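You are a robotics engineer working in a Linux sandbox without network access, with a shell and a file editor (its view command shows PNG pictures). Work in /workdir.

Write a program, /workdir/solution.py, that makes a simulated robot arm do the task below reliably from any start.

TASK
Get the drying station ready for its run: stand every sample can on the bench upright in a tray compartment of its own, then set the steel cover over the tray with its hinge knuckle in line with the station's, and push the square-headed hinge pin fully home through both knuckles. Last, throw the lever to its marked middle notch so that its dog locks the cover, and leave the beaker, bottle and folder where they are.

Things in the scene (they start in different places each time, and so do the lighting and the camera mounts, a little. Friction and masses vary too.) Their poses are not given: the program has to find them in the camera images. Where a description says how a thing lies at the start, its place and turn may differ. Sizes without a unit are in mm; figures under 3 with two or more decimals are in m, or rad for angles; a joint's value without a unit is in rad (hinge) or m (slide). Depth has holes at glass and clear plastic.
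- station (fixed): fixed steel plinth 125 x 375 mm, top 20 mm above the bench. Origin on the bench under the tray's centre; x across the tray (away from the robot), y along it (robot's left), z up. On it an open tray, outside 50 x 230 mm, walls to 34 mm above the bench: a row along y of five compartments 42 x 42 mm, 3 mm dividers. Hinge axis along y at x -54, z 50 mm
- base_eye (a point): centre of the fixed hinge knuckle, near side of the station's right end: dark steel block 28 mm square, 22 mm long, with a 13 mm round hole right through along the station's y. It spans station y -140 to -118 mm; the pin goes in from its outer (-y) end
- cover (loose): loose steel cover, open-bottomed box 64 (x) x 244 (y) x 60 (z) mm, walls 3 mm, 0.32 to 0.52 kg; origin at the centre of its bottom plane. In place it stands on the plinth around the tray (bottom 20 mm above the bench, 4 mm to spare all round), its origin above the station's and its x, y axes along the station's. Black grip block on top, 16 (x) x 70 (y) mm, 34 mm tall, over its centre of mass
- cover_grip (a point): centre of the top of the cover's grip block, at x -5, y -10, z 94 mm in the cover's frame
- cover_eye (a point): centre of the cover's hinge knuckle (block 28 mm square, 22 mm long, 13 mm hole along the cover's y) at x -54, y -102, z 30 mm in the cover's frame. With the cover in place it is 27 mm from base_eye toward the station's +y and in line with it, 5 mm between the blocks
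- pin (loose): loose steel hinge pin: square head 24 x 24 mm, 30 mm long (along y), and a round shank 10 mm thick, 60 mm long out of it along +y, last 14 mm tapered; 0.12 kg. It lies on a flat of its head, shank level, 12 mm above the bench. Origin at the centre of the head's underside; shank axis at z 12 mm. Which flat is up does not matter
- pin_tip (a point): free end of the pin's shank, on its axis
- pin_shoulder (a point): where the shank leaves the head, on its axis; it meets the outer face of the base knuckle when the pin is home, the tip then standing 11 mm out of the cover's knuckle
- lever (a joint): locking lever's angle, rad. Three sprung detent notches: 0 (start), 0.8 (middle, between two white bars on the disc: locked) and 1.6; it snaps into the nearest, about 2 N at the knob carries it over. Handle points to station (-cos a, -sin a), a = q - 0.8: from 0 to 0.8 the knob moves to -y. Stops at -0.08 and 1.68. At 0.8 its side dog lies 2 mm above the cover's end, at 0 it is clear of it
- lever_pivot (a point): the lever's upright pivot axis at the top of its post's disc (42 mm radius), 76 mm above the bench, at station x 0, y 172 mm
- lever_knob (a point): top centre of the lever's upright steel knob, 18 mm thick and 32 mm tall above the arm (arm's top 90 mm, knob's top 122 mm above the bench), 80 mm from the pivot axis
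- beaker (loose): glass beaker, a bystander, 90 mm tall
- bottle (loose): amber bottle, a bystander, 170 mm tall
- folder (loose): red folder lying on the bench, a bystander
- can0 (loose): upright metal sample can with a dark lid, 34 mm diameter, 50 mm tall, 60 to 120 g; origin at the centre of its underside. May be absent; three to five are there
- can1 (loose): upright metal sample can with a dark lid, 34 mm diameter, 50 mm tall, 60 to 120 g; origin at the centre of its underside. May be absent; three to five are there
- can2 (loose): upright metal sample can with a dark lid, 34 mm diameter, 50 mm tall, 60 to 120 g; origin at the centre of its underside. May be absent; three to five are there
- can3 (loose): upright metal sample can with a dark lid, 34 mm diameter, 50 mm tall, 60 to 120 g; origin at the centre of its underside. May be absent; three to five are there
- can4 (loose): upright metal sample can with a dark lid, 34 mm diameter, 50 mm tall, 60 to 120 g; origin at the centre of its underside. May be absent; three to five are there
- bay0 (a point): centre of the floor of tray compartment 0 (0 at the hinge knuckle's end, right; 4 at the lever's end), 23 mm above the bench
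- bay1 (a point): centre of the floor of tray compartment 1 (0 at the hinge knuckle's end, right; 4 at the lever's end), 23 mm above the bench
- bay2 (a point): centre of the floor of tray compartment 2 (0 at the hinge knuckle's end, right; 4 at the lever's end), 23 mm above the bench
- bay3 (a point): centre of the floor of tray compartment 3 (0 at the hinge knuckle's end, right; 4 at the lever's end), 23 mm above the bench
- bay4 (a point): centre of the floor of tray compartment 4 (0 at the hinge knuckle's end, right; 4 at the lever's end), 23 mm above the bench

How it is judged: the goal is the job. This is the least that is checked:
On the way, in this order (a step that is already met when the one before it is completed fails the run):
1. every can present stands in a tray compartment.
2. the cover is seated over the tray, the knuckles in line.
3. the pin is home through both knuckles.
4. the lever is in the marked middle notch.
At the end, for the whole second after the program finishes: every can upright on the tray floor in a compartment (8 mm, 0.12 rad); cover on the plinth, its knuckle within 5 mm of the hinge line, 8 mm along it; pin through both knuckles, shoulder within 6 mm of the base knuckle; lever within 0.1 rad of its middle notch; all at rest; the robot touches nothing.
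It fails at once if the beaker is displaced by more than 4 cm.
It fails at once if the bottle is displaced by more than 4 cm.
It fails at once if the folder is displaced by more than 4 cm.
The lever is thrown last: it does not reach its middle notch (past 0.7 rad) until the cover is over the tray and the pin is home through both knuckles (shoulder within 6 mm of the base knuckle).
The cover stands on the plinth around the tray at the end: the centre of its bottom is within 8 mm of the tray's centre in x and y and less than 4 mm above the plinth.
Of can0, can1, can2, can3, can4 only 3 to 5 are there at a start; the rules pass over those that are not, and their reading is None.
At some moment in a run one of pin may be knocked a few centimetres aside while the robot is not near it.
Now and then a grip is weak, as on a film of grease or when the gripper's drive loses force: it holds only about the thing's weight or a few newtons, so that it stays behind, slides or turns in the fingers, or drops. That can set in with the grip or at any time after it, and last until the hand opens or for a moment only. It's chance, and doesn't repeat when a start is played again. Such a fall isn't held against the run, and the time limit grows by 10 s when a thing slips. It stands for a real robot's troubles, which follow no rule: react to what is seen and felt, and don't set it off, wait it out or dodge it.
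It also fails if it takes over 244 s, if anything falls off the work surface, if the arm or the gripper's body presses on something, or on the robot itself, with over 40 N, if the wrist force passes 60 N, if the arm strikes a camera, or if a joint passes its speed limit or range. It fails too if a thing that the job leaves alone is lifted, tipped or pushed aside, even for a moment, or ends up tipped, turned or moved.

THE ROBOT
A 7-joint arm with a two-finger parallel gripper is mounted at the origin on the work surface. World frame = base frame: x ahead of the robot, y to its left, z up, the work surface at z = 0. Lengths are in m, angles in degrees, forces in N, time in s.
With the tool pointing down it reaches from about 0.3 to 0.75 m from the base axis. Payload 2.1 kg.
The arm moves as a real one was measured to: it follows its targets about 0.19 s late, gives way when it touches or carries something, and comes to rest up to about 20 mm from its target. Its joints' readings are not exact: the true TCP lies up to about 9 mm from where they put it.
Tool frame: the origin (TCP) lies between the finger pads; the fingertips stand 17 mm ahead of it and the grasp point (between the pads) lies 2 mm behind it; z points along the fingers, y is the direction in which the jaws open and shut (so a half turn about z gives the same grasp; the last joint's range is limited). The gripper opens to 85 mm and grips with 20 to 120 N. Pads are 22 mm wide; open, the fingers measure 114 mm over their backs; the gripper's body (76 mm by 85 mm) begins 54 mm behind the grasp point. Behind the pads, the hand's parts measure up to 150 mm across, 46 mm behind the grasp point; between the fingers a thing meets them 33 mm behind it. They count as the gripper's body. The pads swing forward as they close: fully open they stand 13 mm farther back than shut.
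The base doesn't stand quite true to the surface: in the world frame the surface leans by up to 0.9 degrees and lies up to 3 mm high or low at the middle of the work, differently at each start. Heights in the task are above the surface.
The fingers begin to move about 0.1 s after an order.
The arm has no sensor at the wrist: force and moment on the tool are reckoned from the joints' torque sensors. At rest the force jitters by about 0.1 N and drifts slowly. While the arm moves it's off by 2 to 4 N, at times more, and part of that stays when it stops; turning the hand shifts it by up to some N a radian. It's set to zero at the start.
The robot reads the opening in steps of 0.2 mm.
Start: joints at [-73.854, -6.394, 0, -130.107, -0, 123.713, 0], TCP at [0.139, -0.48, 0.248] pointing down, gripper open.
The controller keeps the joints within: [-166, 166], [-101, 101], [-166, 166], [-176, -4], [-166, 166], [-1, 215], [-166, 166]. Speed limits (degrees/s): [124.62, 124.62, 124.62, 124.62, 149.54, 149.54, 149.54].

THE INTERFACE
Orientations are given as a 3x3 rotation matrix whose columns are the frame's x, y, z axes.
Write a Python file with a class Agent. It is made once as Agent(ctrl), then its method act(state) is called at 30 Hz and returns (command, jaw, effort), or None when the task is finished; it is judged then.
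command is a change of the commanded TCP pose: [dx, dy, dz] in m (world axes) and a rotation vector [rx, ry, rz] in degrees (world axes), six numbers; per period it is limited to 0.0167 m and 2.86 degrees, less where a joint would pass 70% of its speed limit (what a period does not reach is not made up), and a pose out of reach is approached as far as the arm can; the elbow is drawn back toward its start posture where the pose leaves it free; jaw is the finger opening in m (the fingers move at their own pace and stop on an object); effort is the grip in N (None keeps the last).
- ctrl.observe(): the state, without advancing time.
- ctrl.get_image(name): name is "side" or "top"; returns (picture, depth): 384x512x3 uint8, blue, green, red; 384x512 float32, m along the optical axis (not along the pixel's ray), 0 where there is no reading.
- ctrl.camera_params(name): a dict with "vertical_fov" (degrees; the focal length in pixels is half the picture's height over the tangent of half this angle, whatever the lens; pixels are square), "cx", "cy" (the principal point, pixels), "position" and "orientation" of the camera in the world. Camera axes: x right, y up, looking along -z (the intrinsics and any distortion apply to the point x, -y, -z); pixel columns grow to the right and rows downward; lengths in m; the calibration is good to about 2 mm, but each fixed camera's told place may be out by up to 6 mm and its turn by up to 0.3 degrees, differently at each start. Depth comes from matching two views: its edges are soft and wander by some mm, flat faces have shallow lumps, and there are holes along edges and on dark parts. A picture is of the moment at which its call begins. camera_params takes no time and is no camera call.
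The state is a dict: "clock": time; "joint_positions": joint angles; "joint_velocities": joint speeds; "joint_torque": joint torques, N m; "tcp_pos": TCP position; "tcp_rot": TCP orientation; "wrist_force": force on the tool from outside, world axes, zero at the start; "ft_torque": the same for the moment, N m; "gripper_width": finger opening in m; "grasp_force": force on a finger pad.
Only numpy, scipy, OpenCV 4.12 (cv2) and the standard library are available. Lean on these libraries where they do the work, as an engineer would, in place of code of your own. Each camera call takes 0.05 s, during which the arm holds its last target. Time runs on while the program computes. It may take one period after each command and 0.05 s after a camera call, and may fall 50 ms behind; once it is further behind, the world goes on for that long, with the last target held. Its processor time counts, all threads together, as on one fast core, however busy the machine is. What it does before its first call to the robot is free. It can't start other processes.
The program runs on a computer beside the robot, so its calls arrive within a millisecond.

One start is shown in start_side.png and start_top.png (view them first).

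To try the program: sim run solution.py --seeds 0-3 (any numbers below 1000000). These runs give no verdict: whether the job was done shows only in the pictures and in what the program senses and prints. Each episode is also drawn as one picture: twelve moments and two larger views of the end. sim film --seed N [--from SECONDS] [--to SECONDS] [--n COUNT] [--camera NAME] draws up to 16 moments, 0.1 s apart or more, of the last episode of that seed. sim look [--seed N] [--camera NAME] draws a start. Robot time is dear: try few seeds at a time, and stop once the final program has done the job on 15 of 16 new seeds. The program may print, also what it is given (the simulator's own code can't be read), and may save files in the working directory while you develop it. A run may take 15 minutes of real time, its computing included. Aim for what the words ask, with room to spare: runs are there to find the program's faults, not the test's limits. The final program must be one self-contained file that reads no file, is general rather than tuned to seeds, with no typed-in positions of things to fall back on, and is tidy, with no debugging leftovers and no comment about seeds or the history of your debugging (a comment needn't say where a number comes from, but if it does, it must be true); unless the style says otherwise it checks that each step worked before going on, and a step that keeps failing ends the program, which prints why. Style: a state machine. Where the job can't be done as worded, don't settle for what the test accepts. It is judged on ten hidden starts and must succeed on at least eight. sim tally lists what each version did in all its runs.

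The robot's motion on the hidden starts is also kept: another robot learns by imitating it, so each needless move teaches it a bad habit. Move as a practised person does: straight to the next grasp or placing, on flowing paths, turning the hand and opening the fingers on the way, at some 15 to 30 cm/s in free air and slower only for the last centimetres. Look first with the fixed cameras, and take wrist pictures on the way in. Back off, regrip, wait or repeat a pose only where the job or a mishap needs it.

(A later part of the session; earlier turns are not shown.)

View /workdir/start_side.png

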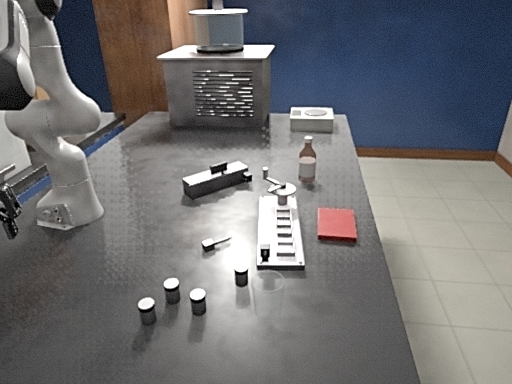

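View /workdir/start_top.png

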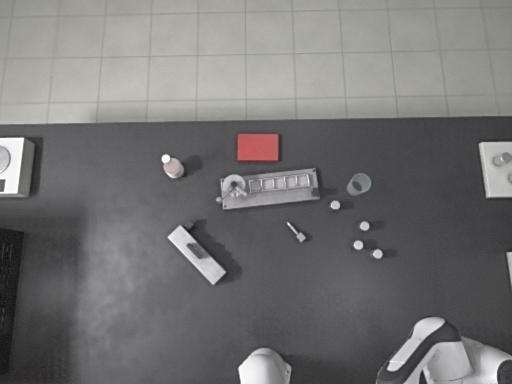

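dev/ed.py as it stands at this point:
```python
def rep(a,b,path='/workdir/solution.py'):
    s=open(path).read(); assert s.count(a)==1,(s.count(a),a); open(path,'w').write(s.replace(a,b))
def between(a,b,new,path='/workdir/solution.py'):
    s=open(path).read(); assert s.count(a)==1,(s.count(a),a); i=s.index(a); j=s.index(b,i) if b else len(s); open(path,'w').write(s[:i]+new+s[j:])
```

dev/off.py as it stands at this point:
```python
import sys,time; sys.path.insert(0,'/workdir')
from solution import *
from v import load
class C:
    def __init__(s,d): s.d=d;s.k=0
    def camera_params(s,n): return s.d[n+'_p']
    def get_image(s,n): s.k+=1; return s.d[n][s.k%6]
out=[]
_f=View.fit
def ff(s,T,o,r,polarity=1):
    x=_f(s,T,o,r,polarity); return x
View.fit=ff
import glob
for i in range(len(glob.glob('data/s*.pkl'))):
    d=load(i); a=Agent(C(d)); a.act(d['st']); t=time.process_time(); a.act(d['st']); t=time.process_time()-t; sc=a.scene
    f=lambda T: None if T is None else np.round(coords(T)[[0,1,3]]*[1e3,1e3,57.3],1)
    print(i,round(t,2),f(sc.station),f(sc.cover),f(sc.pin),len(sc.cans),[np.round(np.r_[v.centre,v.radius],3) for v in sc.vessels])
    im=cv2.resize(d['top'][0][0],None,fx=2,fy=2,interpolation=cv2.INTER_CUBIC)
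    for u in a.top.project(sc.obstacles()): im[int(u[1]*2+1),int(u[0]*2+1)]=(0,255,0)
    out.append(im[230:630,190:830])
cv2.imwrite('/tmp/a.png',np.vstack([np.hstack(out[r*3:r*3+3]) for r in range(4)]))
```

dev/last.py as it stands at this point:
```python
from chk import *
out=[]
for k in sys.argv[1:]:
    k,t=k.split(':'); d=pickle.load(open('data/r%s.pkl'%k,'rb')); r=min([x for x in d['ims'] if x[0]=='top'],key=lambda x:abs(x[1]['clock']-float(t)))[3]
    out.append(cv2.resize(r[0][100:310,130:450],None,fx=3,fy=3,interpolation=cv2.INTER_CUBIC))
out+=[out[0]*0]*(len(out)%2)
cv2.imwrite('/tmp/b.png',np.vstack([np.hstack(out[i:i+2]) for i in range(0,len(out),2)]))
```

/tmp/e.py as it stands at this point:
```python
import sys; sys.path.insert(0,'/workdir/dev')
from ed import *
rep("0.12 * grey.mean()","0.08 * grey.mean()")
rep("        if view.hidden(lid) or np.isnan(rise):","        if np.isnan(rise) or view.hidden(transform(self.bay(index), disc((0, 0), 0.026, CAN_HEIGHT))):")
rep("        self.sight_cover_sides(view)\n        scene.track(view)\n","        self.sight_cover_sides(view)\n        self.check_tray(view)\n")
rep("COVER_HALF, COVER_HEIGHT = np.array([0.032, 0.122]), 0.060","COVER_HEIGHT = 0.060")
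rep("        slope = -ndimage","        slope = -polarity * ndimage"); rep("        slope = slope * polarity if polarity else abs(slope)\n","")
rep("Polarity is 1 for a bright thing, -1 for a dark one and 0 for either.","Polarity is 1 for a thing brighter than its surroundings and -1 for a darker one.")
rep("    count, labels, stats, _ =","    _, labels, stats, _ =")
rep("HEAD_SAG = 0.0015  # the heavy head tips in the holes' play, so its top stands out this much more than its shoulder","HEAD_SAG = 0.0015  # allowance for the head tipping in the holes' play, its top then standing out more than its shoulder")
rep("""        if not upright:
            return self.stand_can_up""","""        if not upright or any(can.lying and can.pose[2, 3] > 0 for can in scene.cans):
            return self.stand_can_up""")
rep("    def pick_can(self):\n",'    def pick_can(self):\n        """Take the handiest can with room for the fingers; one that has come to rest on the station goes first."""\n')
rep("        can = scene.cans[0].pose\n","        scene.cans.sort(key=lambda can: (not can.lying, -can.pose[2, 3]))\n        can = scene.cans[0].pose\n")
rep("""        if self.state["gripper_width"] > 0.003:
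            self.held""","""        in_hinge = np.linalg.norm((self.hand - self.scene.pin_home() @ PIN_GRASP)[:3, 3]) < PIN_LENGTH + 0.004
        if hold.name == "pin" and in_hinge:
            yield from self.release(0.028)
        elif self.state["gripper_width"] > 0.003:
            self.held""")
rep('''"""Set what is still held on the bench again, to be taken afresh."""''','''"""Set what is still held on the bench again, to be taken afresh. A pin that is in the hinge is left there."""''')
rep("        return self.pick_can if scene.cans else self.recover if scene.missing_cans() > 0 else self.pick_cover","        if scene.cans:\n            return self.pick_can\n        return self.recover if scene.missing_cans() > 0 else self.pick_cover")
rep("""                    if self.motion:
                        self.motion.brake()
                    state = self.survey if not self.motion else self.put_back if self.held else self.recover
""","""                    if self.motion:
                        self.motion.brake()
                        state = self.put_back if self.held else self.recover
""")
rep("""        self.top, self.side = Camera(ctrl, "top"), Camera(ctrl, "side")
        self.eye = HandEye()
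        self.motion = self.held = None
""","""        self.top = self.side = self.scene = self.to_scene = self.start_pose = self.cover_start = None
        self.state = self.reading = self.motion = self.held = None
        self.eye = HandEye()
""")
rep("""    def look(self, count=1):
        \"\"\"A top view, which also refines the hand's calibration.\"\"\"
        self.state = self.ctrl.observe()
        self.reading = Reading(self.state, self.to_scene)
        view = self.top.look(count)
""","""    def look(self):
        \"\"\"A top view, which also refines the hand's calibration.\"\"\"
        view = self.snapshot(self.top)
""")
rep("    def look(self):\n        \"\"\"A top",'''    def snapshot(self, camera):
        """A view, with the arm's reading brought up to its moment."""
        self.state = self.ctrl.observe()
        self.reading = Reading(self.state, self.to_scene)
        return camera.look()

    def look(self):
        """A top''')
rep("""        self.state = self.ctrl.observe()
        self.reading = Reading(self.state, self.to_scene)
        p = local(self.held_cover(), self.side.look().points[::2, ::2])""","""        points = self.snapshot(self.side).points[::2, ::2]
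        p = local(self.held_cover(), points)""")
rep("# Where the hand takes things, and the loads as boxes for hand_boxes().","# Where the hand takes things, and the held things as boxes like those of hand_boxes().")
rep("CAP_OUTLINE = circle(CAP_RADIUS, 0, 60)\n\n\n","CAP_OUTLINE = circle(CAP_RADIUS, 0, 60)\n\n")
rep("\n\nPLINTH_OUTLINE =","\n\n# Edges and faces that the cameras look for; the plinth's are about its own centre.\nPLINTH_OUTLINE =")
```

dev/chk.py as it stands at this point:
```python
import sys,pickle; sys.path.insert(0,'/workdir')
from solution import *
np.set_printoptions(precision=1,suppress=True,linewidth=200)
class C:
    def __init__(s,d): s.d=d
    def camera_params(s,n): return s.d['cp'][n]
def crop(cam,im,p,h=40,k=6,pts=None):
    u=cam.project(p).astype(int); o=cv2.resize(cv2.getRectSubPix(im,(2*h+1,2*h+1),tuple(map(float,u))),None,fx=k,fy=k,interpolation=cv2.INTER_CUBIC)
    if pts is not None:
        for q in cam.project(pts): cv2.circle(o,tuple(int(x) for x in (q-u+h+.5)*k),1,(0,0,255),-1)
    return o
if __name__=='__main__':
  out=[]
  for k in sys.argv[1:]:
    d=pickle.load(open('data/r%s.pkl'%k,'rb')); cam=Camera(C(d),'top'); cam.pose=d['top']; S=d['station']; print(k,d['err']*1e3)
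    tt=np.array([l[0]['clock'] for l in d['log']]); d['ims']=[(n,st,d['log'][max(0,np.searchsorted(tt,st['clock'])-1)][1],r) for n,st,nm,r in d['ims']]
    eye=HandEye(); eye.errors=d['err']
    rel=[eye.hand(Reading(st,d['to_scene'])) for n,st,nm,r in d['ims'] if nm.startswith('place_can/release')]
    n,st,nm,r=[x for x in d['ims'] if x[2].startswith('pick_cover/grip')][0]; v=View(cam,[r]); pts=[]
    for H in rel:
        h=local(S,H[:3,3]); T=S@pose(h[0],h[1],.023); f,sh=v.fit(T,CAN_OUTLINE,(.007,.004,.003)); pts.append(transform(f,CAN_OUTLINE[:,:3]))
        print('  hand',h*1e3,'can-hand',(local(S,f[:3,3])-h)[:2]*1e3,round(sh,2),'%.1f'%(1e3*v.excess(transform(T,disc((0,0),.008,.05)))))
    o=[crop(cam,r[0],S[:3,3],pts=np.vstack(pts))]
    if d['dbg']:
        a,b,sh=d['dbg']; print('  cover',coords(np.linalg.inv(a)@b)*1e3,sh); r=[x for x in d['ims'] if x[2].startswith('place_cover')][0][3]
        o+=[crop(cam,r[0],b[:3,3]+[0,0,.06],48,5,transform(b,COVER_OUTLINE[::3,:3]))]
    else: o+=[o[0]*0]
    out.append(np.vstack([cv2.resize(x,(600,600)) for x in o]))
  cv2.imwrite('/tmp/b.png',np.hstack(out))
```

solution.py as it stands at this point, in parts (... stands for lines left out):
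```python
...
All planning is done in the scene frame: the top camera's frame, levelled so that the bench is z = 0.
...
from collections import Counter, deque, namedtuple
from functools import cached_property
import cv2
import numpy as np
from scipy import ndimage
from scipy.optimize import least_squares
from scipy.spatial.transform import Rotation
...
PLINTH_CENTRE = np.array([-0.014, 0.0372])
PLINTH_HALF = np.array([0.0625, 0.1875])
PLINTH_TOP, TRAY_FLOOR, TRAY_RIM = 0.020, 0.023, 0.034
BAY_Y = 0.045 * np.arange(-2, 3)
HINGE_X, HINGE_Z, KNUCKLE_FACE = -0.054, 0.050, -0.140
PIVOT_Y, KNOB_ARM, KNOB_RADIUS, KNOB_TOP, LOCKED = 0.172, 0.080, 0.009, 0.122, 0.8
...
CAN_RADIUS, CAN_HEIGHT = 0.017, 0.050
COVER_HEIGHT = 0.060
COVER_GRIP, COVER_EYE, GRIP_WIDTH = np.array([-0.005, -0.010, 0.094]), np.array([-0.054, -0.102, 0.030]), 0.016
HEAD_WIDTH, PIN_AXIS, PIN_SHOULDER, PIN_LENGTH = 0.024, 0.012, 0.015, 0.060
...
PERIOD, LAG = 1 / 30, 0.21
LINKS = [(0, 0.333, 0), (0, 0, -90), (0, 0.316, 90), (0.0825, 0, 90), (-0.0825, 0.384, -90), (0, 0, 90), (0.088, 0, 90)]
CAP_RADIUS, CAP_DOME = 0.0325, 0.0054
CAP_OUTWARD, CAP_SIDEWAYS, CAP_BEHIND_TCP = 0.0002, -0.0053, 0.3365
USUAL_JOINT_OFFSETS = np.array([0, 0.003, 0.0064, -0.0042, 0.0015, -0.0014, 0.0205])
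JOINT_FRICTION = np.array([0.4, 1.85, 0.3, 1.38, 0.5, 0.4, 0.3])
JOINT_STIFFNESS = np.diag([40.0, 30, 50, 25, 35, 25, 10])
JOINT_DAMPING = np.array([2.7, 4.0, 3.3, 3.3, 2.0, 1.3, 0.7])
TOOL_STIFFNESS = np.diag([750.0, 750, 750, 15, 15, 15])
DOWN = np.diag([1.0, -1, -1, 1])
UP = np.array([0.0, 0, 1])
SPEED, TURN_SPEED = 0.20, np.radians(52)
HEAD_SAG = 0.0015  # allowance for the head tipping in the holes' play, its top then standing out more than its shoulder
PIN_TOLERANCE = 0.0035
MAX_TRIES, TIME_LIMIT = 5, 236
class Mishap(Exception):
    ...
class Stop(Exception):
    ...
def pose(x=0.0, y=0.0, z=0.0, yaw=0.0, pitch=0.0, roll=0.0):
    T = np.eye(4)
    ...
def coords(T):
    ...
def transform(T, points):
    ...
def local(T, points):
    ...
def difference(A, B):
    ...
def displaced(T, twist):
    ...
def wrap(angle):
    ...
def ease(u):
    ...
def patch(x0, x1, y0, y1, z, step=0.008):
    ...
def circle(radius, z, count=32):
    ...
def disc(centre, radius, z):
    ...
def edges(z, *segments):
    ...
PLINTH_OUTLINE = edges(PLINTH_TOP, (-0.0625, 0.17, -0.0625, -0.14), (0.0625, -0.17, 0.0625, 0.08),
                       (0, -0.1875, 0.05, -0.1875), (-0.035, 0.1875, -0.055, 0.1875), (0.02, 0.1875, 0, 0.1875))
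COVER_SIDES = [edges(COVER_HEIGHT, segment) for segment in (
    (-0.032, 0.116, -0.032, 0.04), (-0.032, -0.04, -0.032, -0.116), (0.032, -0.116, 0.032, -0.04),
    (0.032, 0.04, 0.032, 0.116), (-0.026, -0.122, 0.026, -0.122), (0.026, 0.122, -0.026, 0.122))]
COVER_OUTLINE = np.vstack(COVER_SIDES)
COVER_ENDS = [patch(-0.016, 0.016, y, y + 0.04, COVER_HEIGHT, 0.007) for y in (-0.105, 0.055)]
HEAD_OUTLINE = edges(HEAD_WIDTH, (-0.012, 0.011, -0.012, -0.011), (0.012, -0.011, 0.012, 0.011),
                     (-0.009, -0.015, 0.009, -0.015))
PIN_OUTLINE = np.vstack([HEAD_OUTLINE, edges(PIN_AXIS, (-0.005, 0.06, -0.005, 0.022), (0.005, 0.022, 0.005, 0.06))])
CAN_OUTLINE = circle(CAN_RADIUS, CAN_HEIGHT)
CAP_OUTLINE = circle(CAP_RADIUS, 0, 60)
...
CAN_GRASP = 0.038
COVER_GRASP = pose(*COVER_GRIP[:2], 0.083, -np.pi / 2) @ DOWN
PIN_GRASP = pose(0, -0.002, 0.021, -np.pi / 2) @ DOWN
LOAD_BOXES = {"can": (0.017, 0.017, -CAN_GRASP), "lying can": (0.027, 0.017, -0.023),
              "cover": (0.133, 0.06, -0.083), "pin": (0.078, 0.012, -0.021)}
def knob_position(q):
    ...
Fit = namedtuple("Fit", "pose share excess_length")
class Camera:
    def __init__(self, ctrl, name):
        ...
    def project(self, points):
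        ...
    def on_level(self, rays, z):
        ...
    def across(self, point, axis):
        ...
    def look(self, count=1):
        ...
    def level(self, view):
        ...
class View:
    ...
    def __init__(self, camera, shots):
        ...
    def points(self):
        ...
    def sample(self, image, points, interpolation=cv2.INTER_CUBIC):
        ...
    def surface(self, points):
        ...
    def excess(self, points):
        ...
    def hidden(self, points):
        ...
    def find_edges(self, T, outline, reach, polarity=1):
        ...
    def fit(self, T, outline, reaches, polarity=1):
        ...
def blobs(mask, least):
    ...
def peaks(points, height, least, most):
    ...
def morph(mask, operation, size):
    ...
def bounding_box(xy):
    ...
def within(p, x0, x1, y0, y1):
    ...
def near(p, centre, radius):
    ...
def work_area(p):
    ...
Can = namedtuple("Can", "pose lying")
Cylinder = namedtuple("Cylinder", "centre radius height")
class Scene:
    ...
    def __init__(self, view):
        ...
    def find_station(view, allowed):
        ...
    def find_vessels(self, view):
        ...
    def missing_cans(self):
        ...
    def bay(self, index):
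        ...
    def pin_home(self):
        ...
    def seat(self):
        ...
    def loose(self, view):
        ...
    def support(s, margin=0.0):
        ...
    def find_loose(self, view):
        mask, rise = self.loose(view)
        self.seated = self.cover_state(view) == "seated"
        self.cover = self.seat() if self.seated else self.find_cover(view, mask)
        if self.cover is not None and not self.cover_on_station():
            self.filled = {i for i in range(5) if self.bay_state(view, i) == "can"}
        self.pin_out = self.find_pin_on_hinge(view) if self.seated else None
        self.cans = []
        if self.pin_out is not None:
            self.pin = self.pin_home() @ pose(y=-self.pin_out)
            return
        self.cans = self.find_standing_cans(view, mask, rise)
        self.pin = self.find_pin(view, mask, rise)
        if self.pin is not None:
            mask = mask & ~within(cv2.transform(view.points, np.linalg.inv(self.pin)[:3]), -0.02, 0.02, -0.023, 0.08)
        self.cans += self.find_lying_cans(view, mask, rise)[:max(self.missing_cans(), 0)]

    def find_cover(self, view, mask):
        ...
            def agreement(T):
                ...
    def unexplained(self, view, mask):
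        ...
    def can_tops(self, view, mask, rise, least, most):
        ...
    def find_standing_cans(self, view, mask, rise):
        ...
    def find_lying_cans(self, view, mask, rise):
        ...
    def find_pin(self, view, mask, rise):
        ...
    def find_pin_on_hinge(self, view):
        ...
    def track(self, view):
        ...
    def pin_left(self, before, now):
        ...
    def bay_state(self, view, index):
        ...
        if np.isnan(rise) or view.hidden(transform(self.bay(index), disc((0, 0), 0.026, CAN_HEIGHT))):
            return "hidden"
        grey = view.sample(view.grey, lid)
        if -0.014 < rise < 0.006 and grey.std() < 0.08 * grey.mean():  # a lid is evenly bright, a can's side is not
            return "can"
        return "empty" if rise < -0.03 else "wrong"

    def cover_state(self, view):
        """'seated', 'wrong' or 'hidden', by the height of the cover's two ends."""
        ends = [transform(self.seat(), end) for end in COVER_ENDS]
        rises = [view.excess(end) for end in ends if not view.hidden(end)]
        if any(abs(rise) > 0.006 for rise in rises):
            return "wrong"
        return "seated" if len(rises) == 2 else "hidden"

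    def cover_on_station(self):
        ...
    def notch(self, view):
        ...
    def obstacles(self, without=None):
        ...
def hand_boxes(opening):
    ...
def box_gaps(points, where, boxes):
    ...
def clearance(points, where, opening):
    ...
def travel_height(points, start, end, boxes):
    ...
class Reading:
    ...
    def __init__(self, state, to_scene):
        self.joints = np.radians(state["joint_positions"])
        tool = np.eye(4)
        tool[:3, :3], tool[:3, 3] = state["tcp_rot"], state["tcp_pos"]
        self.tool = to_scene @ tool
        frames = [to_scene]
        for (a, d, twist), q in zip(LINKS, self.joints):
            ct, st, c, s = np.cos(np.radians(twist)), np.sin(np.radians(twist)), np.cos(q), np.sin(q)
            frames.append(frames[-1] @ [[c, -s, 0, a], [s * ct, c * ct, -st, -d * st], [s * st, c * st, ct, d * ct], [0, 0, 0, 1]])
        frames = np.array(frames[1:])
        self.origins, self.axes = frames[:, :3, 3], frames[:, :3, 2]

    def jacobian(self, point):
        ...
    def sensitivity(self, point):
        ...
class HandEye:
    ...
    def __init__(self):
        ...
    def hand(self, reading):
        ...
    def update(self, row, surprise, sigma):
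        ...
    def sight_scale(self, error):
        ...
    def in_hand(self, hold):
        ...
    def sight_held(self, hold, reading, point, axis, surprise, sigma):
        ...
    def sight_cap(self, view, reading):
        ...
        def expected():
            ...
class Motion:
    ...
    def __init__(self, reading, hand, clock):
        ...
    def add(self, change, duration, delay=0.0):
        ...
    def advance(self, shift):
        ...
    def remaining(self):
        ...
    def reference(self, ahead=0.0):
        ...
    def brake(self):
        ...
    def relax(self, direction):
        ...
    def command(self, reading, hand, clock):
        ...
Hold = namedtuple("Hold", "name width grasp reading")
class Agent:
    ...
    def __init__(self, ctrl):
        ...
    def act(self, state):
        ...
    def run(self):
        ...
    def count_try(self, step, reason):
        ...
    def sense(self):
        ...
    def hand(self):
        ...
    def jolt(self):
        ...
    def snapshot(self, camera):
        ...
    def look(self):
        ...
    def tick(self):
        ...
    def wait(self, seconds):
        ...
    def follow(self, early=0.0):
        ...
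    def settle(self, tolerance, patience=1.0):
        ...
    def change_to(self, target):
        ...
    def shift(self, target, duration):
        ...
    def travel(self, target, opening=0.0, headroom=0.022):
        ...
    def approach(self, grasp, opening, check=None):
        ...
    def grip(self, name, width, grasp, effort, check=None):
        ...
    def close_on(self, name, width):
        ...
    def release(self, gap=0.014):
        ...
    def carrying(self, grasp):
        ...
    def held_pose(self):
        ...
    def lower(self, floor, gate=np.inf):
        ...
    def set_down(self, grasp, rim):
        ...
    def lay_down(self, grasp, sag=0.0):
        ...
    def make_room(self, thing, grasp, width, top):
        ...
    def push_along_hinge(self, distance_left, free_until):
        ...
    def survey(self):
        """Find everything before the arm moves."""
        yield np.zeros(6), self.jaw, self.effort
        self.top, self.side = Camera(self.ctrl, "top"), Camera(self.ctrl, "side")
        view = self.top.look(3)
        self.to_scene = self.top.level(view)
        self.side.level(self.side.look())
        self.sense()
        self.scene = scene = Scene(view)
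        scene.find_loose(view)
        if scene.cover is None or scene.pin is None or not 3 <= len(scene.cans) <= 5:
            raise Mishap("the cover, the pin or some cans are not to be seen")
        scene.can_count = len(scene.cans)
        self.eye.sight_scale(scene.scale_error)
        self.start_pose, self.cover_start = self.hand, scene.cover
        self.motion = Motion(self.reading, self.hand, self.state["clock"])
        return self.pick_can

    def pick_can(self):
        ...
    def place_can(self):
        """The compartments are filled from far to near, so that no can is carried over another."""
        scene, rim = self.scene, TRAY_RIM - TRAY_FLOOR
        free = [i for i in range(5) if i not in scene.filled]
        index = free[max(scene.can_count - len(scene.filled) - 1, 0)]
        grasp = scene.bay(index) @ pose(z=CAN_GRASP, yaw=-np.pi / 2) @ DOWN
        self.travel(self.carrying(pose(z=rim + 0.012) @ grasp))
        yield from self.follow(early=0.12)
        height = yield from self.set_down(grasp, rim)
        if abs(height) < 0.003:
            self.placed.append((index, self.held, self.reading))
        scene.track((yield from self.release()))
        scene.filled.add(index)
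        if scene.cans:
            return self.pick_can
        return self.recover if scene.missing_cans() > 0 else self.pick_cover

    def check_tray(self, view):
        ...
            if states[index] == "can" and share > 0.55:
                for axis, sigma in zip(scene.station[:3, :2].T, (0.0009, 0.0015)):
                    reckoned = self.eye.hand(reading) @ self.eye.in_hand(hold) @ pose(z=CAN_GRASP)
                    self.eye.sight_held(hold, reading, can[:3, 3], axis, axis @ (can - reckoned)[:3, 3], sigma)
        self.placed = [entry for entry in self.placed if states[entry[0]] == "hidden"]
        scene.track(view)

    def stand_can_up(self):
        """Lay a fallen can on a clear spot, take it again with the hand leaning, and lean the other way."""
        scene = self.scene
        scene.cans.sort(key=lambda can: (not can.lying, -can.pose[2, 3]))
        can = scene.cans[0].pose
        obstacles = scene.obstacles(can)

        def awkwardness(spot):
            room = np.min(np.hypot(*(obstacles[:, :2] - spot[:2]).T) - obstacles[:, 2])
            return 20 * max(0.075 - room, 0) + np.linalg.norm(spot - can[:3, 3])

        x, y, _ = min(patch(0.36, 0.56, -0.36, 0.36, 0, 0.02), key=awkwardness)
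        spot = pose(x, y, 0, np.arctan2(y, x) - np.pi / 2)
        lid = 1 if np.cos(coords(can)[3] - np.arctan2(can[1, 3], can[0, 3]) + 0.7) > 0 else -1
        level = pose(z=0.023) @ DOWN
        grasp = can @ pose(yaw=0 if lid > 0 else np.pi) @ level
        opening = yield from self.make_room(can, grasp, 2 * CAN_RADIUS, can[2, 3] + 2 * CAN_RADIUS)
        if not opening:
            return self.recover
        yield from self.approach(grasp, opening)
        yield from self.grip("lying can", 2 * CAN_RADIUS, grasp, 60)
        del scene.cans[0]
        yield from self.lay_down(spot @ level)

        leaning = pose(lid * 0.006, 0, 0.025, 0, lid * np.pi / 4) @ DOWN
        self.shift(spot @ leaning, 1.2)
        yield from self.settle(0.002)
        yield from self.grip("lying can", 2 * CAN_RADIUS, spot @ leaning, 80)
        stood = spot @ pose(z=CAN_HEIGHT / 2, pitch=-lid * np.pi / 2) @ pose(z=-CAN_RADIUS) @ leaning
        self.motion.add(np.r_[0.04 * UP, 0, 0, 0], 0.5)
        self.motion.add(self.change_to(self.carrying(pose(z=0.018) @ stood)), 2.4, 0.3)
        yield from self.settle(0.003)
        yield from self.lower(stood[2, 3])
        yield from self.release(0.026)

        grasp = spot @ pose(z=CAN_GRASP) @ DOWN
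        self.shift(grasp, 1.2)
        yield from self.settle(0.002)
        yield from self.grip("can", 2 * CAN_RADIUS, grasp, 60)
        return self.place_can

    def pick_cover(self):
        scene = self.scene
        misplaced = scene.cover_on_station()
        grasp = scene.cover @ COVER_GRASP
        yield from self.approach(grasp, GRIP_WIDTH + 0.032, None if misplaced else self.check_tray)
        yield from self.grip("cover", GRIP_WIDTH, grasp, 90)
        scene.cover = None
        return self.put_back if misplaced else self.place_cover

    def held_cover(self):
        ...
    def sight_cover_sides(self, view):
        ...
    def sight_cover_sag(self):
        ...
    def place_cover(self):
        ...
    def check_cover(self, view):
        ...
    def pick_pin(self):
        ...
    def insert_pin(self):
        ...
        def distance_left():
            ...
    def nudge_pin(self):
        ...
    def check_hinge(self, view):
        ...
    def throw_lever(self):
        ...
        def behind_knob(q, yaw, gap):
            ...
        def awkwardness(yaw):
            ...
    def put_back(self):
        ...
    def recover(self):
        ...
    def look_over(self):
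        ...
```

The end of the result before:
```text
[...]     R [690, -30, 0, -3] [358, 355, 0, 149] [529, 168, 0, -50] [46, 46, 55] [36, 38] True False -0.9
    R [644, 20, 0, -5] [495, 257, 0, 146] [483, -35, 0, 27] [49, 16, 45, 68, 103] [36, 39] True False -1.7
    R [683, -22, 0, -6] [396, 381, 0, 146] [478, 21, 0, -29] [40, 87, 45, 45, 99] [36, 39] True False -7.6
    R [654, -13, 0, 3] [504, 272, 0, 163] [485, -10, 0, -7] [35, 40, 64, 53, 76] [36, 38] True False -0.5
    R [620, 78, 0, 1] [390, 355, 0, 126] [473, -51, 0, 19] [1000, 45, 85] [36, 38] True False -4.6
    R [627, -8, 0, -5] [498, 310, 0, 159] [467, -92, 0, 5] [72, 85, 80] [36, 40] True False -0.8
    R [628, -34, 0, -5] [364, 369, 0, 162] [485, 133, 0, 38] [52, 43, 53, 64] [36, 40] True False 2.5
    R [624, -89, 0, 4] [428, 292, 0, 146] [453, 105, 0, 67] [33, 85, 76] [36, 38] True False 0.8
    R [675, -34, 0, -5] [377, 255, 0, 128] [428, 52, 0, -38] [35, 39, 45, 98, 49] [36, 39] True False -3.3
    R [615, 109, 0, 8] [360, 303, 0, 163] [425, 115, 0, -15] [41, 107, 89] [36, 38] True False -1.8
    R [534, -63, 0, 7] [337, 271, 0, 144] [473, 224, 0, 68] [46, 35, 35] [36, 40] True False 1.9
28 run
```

```bash
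cd /workdir; python3 - <<'E'
import cv2,glob,numpy as np
I=[cv2.imread(f) for f in sorted(glob.glob('data/o*.png'))]
cv2.imwrite('/tmp/b.png',np.vstack([np.hstack(I[i:i+4]) for i in range(0,28,4)]))
E
cat > /tmp/e.py <<'E'
import sys; sys.path.insert(0,'/workdir/dev')
from ed import *
rep("def cover_state(self, view):","def cover_state(self, view, tolerance=0.008):")
rep("if any(abs(rise) > 0.006 for","if any(abs(rise) > tolerance for")
rep("""        self.seated = self.cover_state(view) == "seated"
""","""        self.pin_out = self.find_pin_on_hinge(view) if self.cover_state(view, 0.02) == "seated" else None
        self.seated = self.pin_out is not None or self.cover_state(view) == "seated"
""")
rep("        self.pin_out = self.find_pin_on_hinge(view) if self.seated else None\n","")
rep("        self.pin = self.find_pin(view, mask, rise)\n        if self.pin is not None:","        self.can_count = max(self.can_count, len(self.cans) + len(self.filled))\n        self.pin = self.find_pin(view, mask, rise)\n        if self.pin is not None:")
rep("        scene.can_count = len(scene.cans)\n","")
rep("[:max(self.missing_cans(), 0)]","[:self.missing_cans()]")
rep("index = free[max(scene.can_count - len(scene.filled) - 1, 0)]","index = free[min(scene.can_count, 5) - len(scene.filled) - 1]")
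rep("scene.missing_cans() > 0","scene.missing_cans()")
rep("self.can_count = max(self.can_count, len(self.cans) + len(self.filled))","self.can_count = max(self.can_count, len(self.cans) + len(self.filled))")
rep("""GRIP_WIDTH, grasp, 90)""","""GRIP_WIDTH, grasp, 90, None if misplaced else self.check_bench)""")
rep("    def stand_can_up(",'''    def check_bench(self, view):
        if any(can.pose[2, 3] == 0 for can in self.scene.find_standing_cans(view, *self.scene.loose(view))):
            raise Mishap("a can still stands on the bench")

    def stand_can_up(''')
rep("""        self.joints = np.radians(state["joint_positions"])
""",""); rep("zip(LINKS, self.joints)",'zip(LINKS, np.radians(state["joint_positions"]))')
E
python3 /tmp/e.py; OMP_NUM_THREADS=1 python3 dev/off.py | cut -c1-72; python3 - <<'E'
import sys,time; sys.path.insert(0,'/workdir/dev')
from chk import *
for k in '391366 384227 369276 395938 344305 351620 349042 C A'.split():
    d=pickle.load(open('data/r%s.pkl'%k,'rb')); cam=Camera(C(d),'top'); cam.pose=d['top']; I=[x for x in d['ims'] if x[0]=='top']
    v=View(cam,[x[3] for x in I[:3]]); sc=Scene(v); sc.find_loose(v); sc.filled=set(range(sc.can_count)); sc.cans=[]; o=[]
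    for x in I:
        if x[2].startswith('pick_cover/grip'):
            v=View(cam,[x[3]]); t=time.process_time(); o.append((len(sc.find_standing_cans(v,*sc.loose(v))),round(time.process_time()-t,2)))
    e=[[round(1e3*View(cam,[x[3]]).excess(transform(sc.seat(),en))) for en in COVER_ENDS] for x in I if x[2].startswith('throw') and sc.cover_state(View(cam,[x[3]]))!='hidden']
    print(k,o,e)
E
```

View /tmp/b.png

```text
0 0.59 [629.9 -19.9  -8.5] [362.9 409.7 166.1] [445.1 189.8  45.2] 5 [ar
1 0.5 [680.7  59.9   7.8] [382.4 439.4 149.6] [533.5  -9.6 -28.5] 4 [arr
2 0.56 [ 695.8 -117.8   -7. ] [512.  354.9 123. ] [486.5  29.7   8.3] 4 
3 0.55 [631.5  -9.1   1.4] [417.5 248.  141. ] [475.1  31.6  -2.6] 4 [ar
4 0.53 [531.8  39.4  -7.5] [397.7 439.6 158.6] [400.9 154.2   3.3] 3 [ar
5 0.57 [644.3   9.7  -4. ] [372.1 424.5 129.7] [440.6  78.1  12.3] 5 [ar
6 0.61 [656.8  -2.5  -1.9] [532.3 250.1 151.5] [508.2  14.1 -34. ] 5 [ar
7 0.58 [667.3 -63.   -4.6] [456.  341.1 156.5] [ 492.3 -134.5  -39.5] 4 
8 0.68 [611.5 -76.9   4.8] [363.7 282.7 150.7] [455.9  67.5  -5.3] 5 [ar
9 0.57 [664.4   7.7   4.6] [368.5 276.  143. ] [466.1  27.9 -43.3] 4 [ar
10 0.62 [577.8 -50.2  -6.2] [383.9 282.7 142.5] [445.4 119.6  18.4] 5 [a
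11 0.6 [590.1 -99.   -8. ] [410.2 384.  174.1] [ 430.9 -111.7    5.7] 4 
391366 [(0, 0.08), (0, 0.07), (0, 0.09), (0, 0.12), (0, 0.11), (0, 0.12)] [[-2, -2]]
384227 [(0, 0.08), (0, 0.08)] [[-2, 1]]
369276 [(0, 0.07), (0, 0.07)] [[0, -1], [1, -1]]
395938 [(0, 0.07), (0, 0.08)] [[1, -1]]
344305 [(0, 0.07), (0, 0.07)] [[-1, 2]]
351620 [(0, 0.1), (0, 0.1)] [[1, 1]]
349042 [(0, 0.08), (0, 0.08)] [[1, -2]]
C [(0, 0.07), (0, 0.08)] []
A [(0, 0.05), (0, 0.06), (0, 0.09), (0, 0.11)] [[0, 2]]
```

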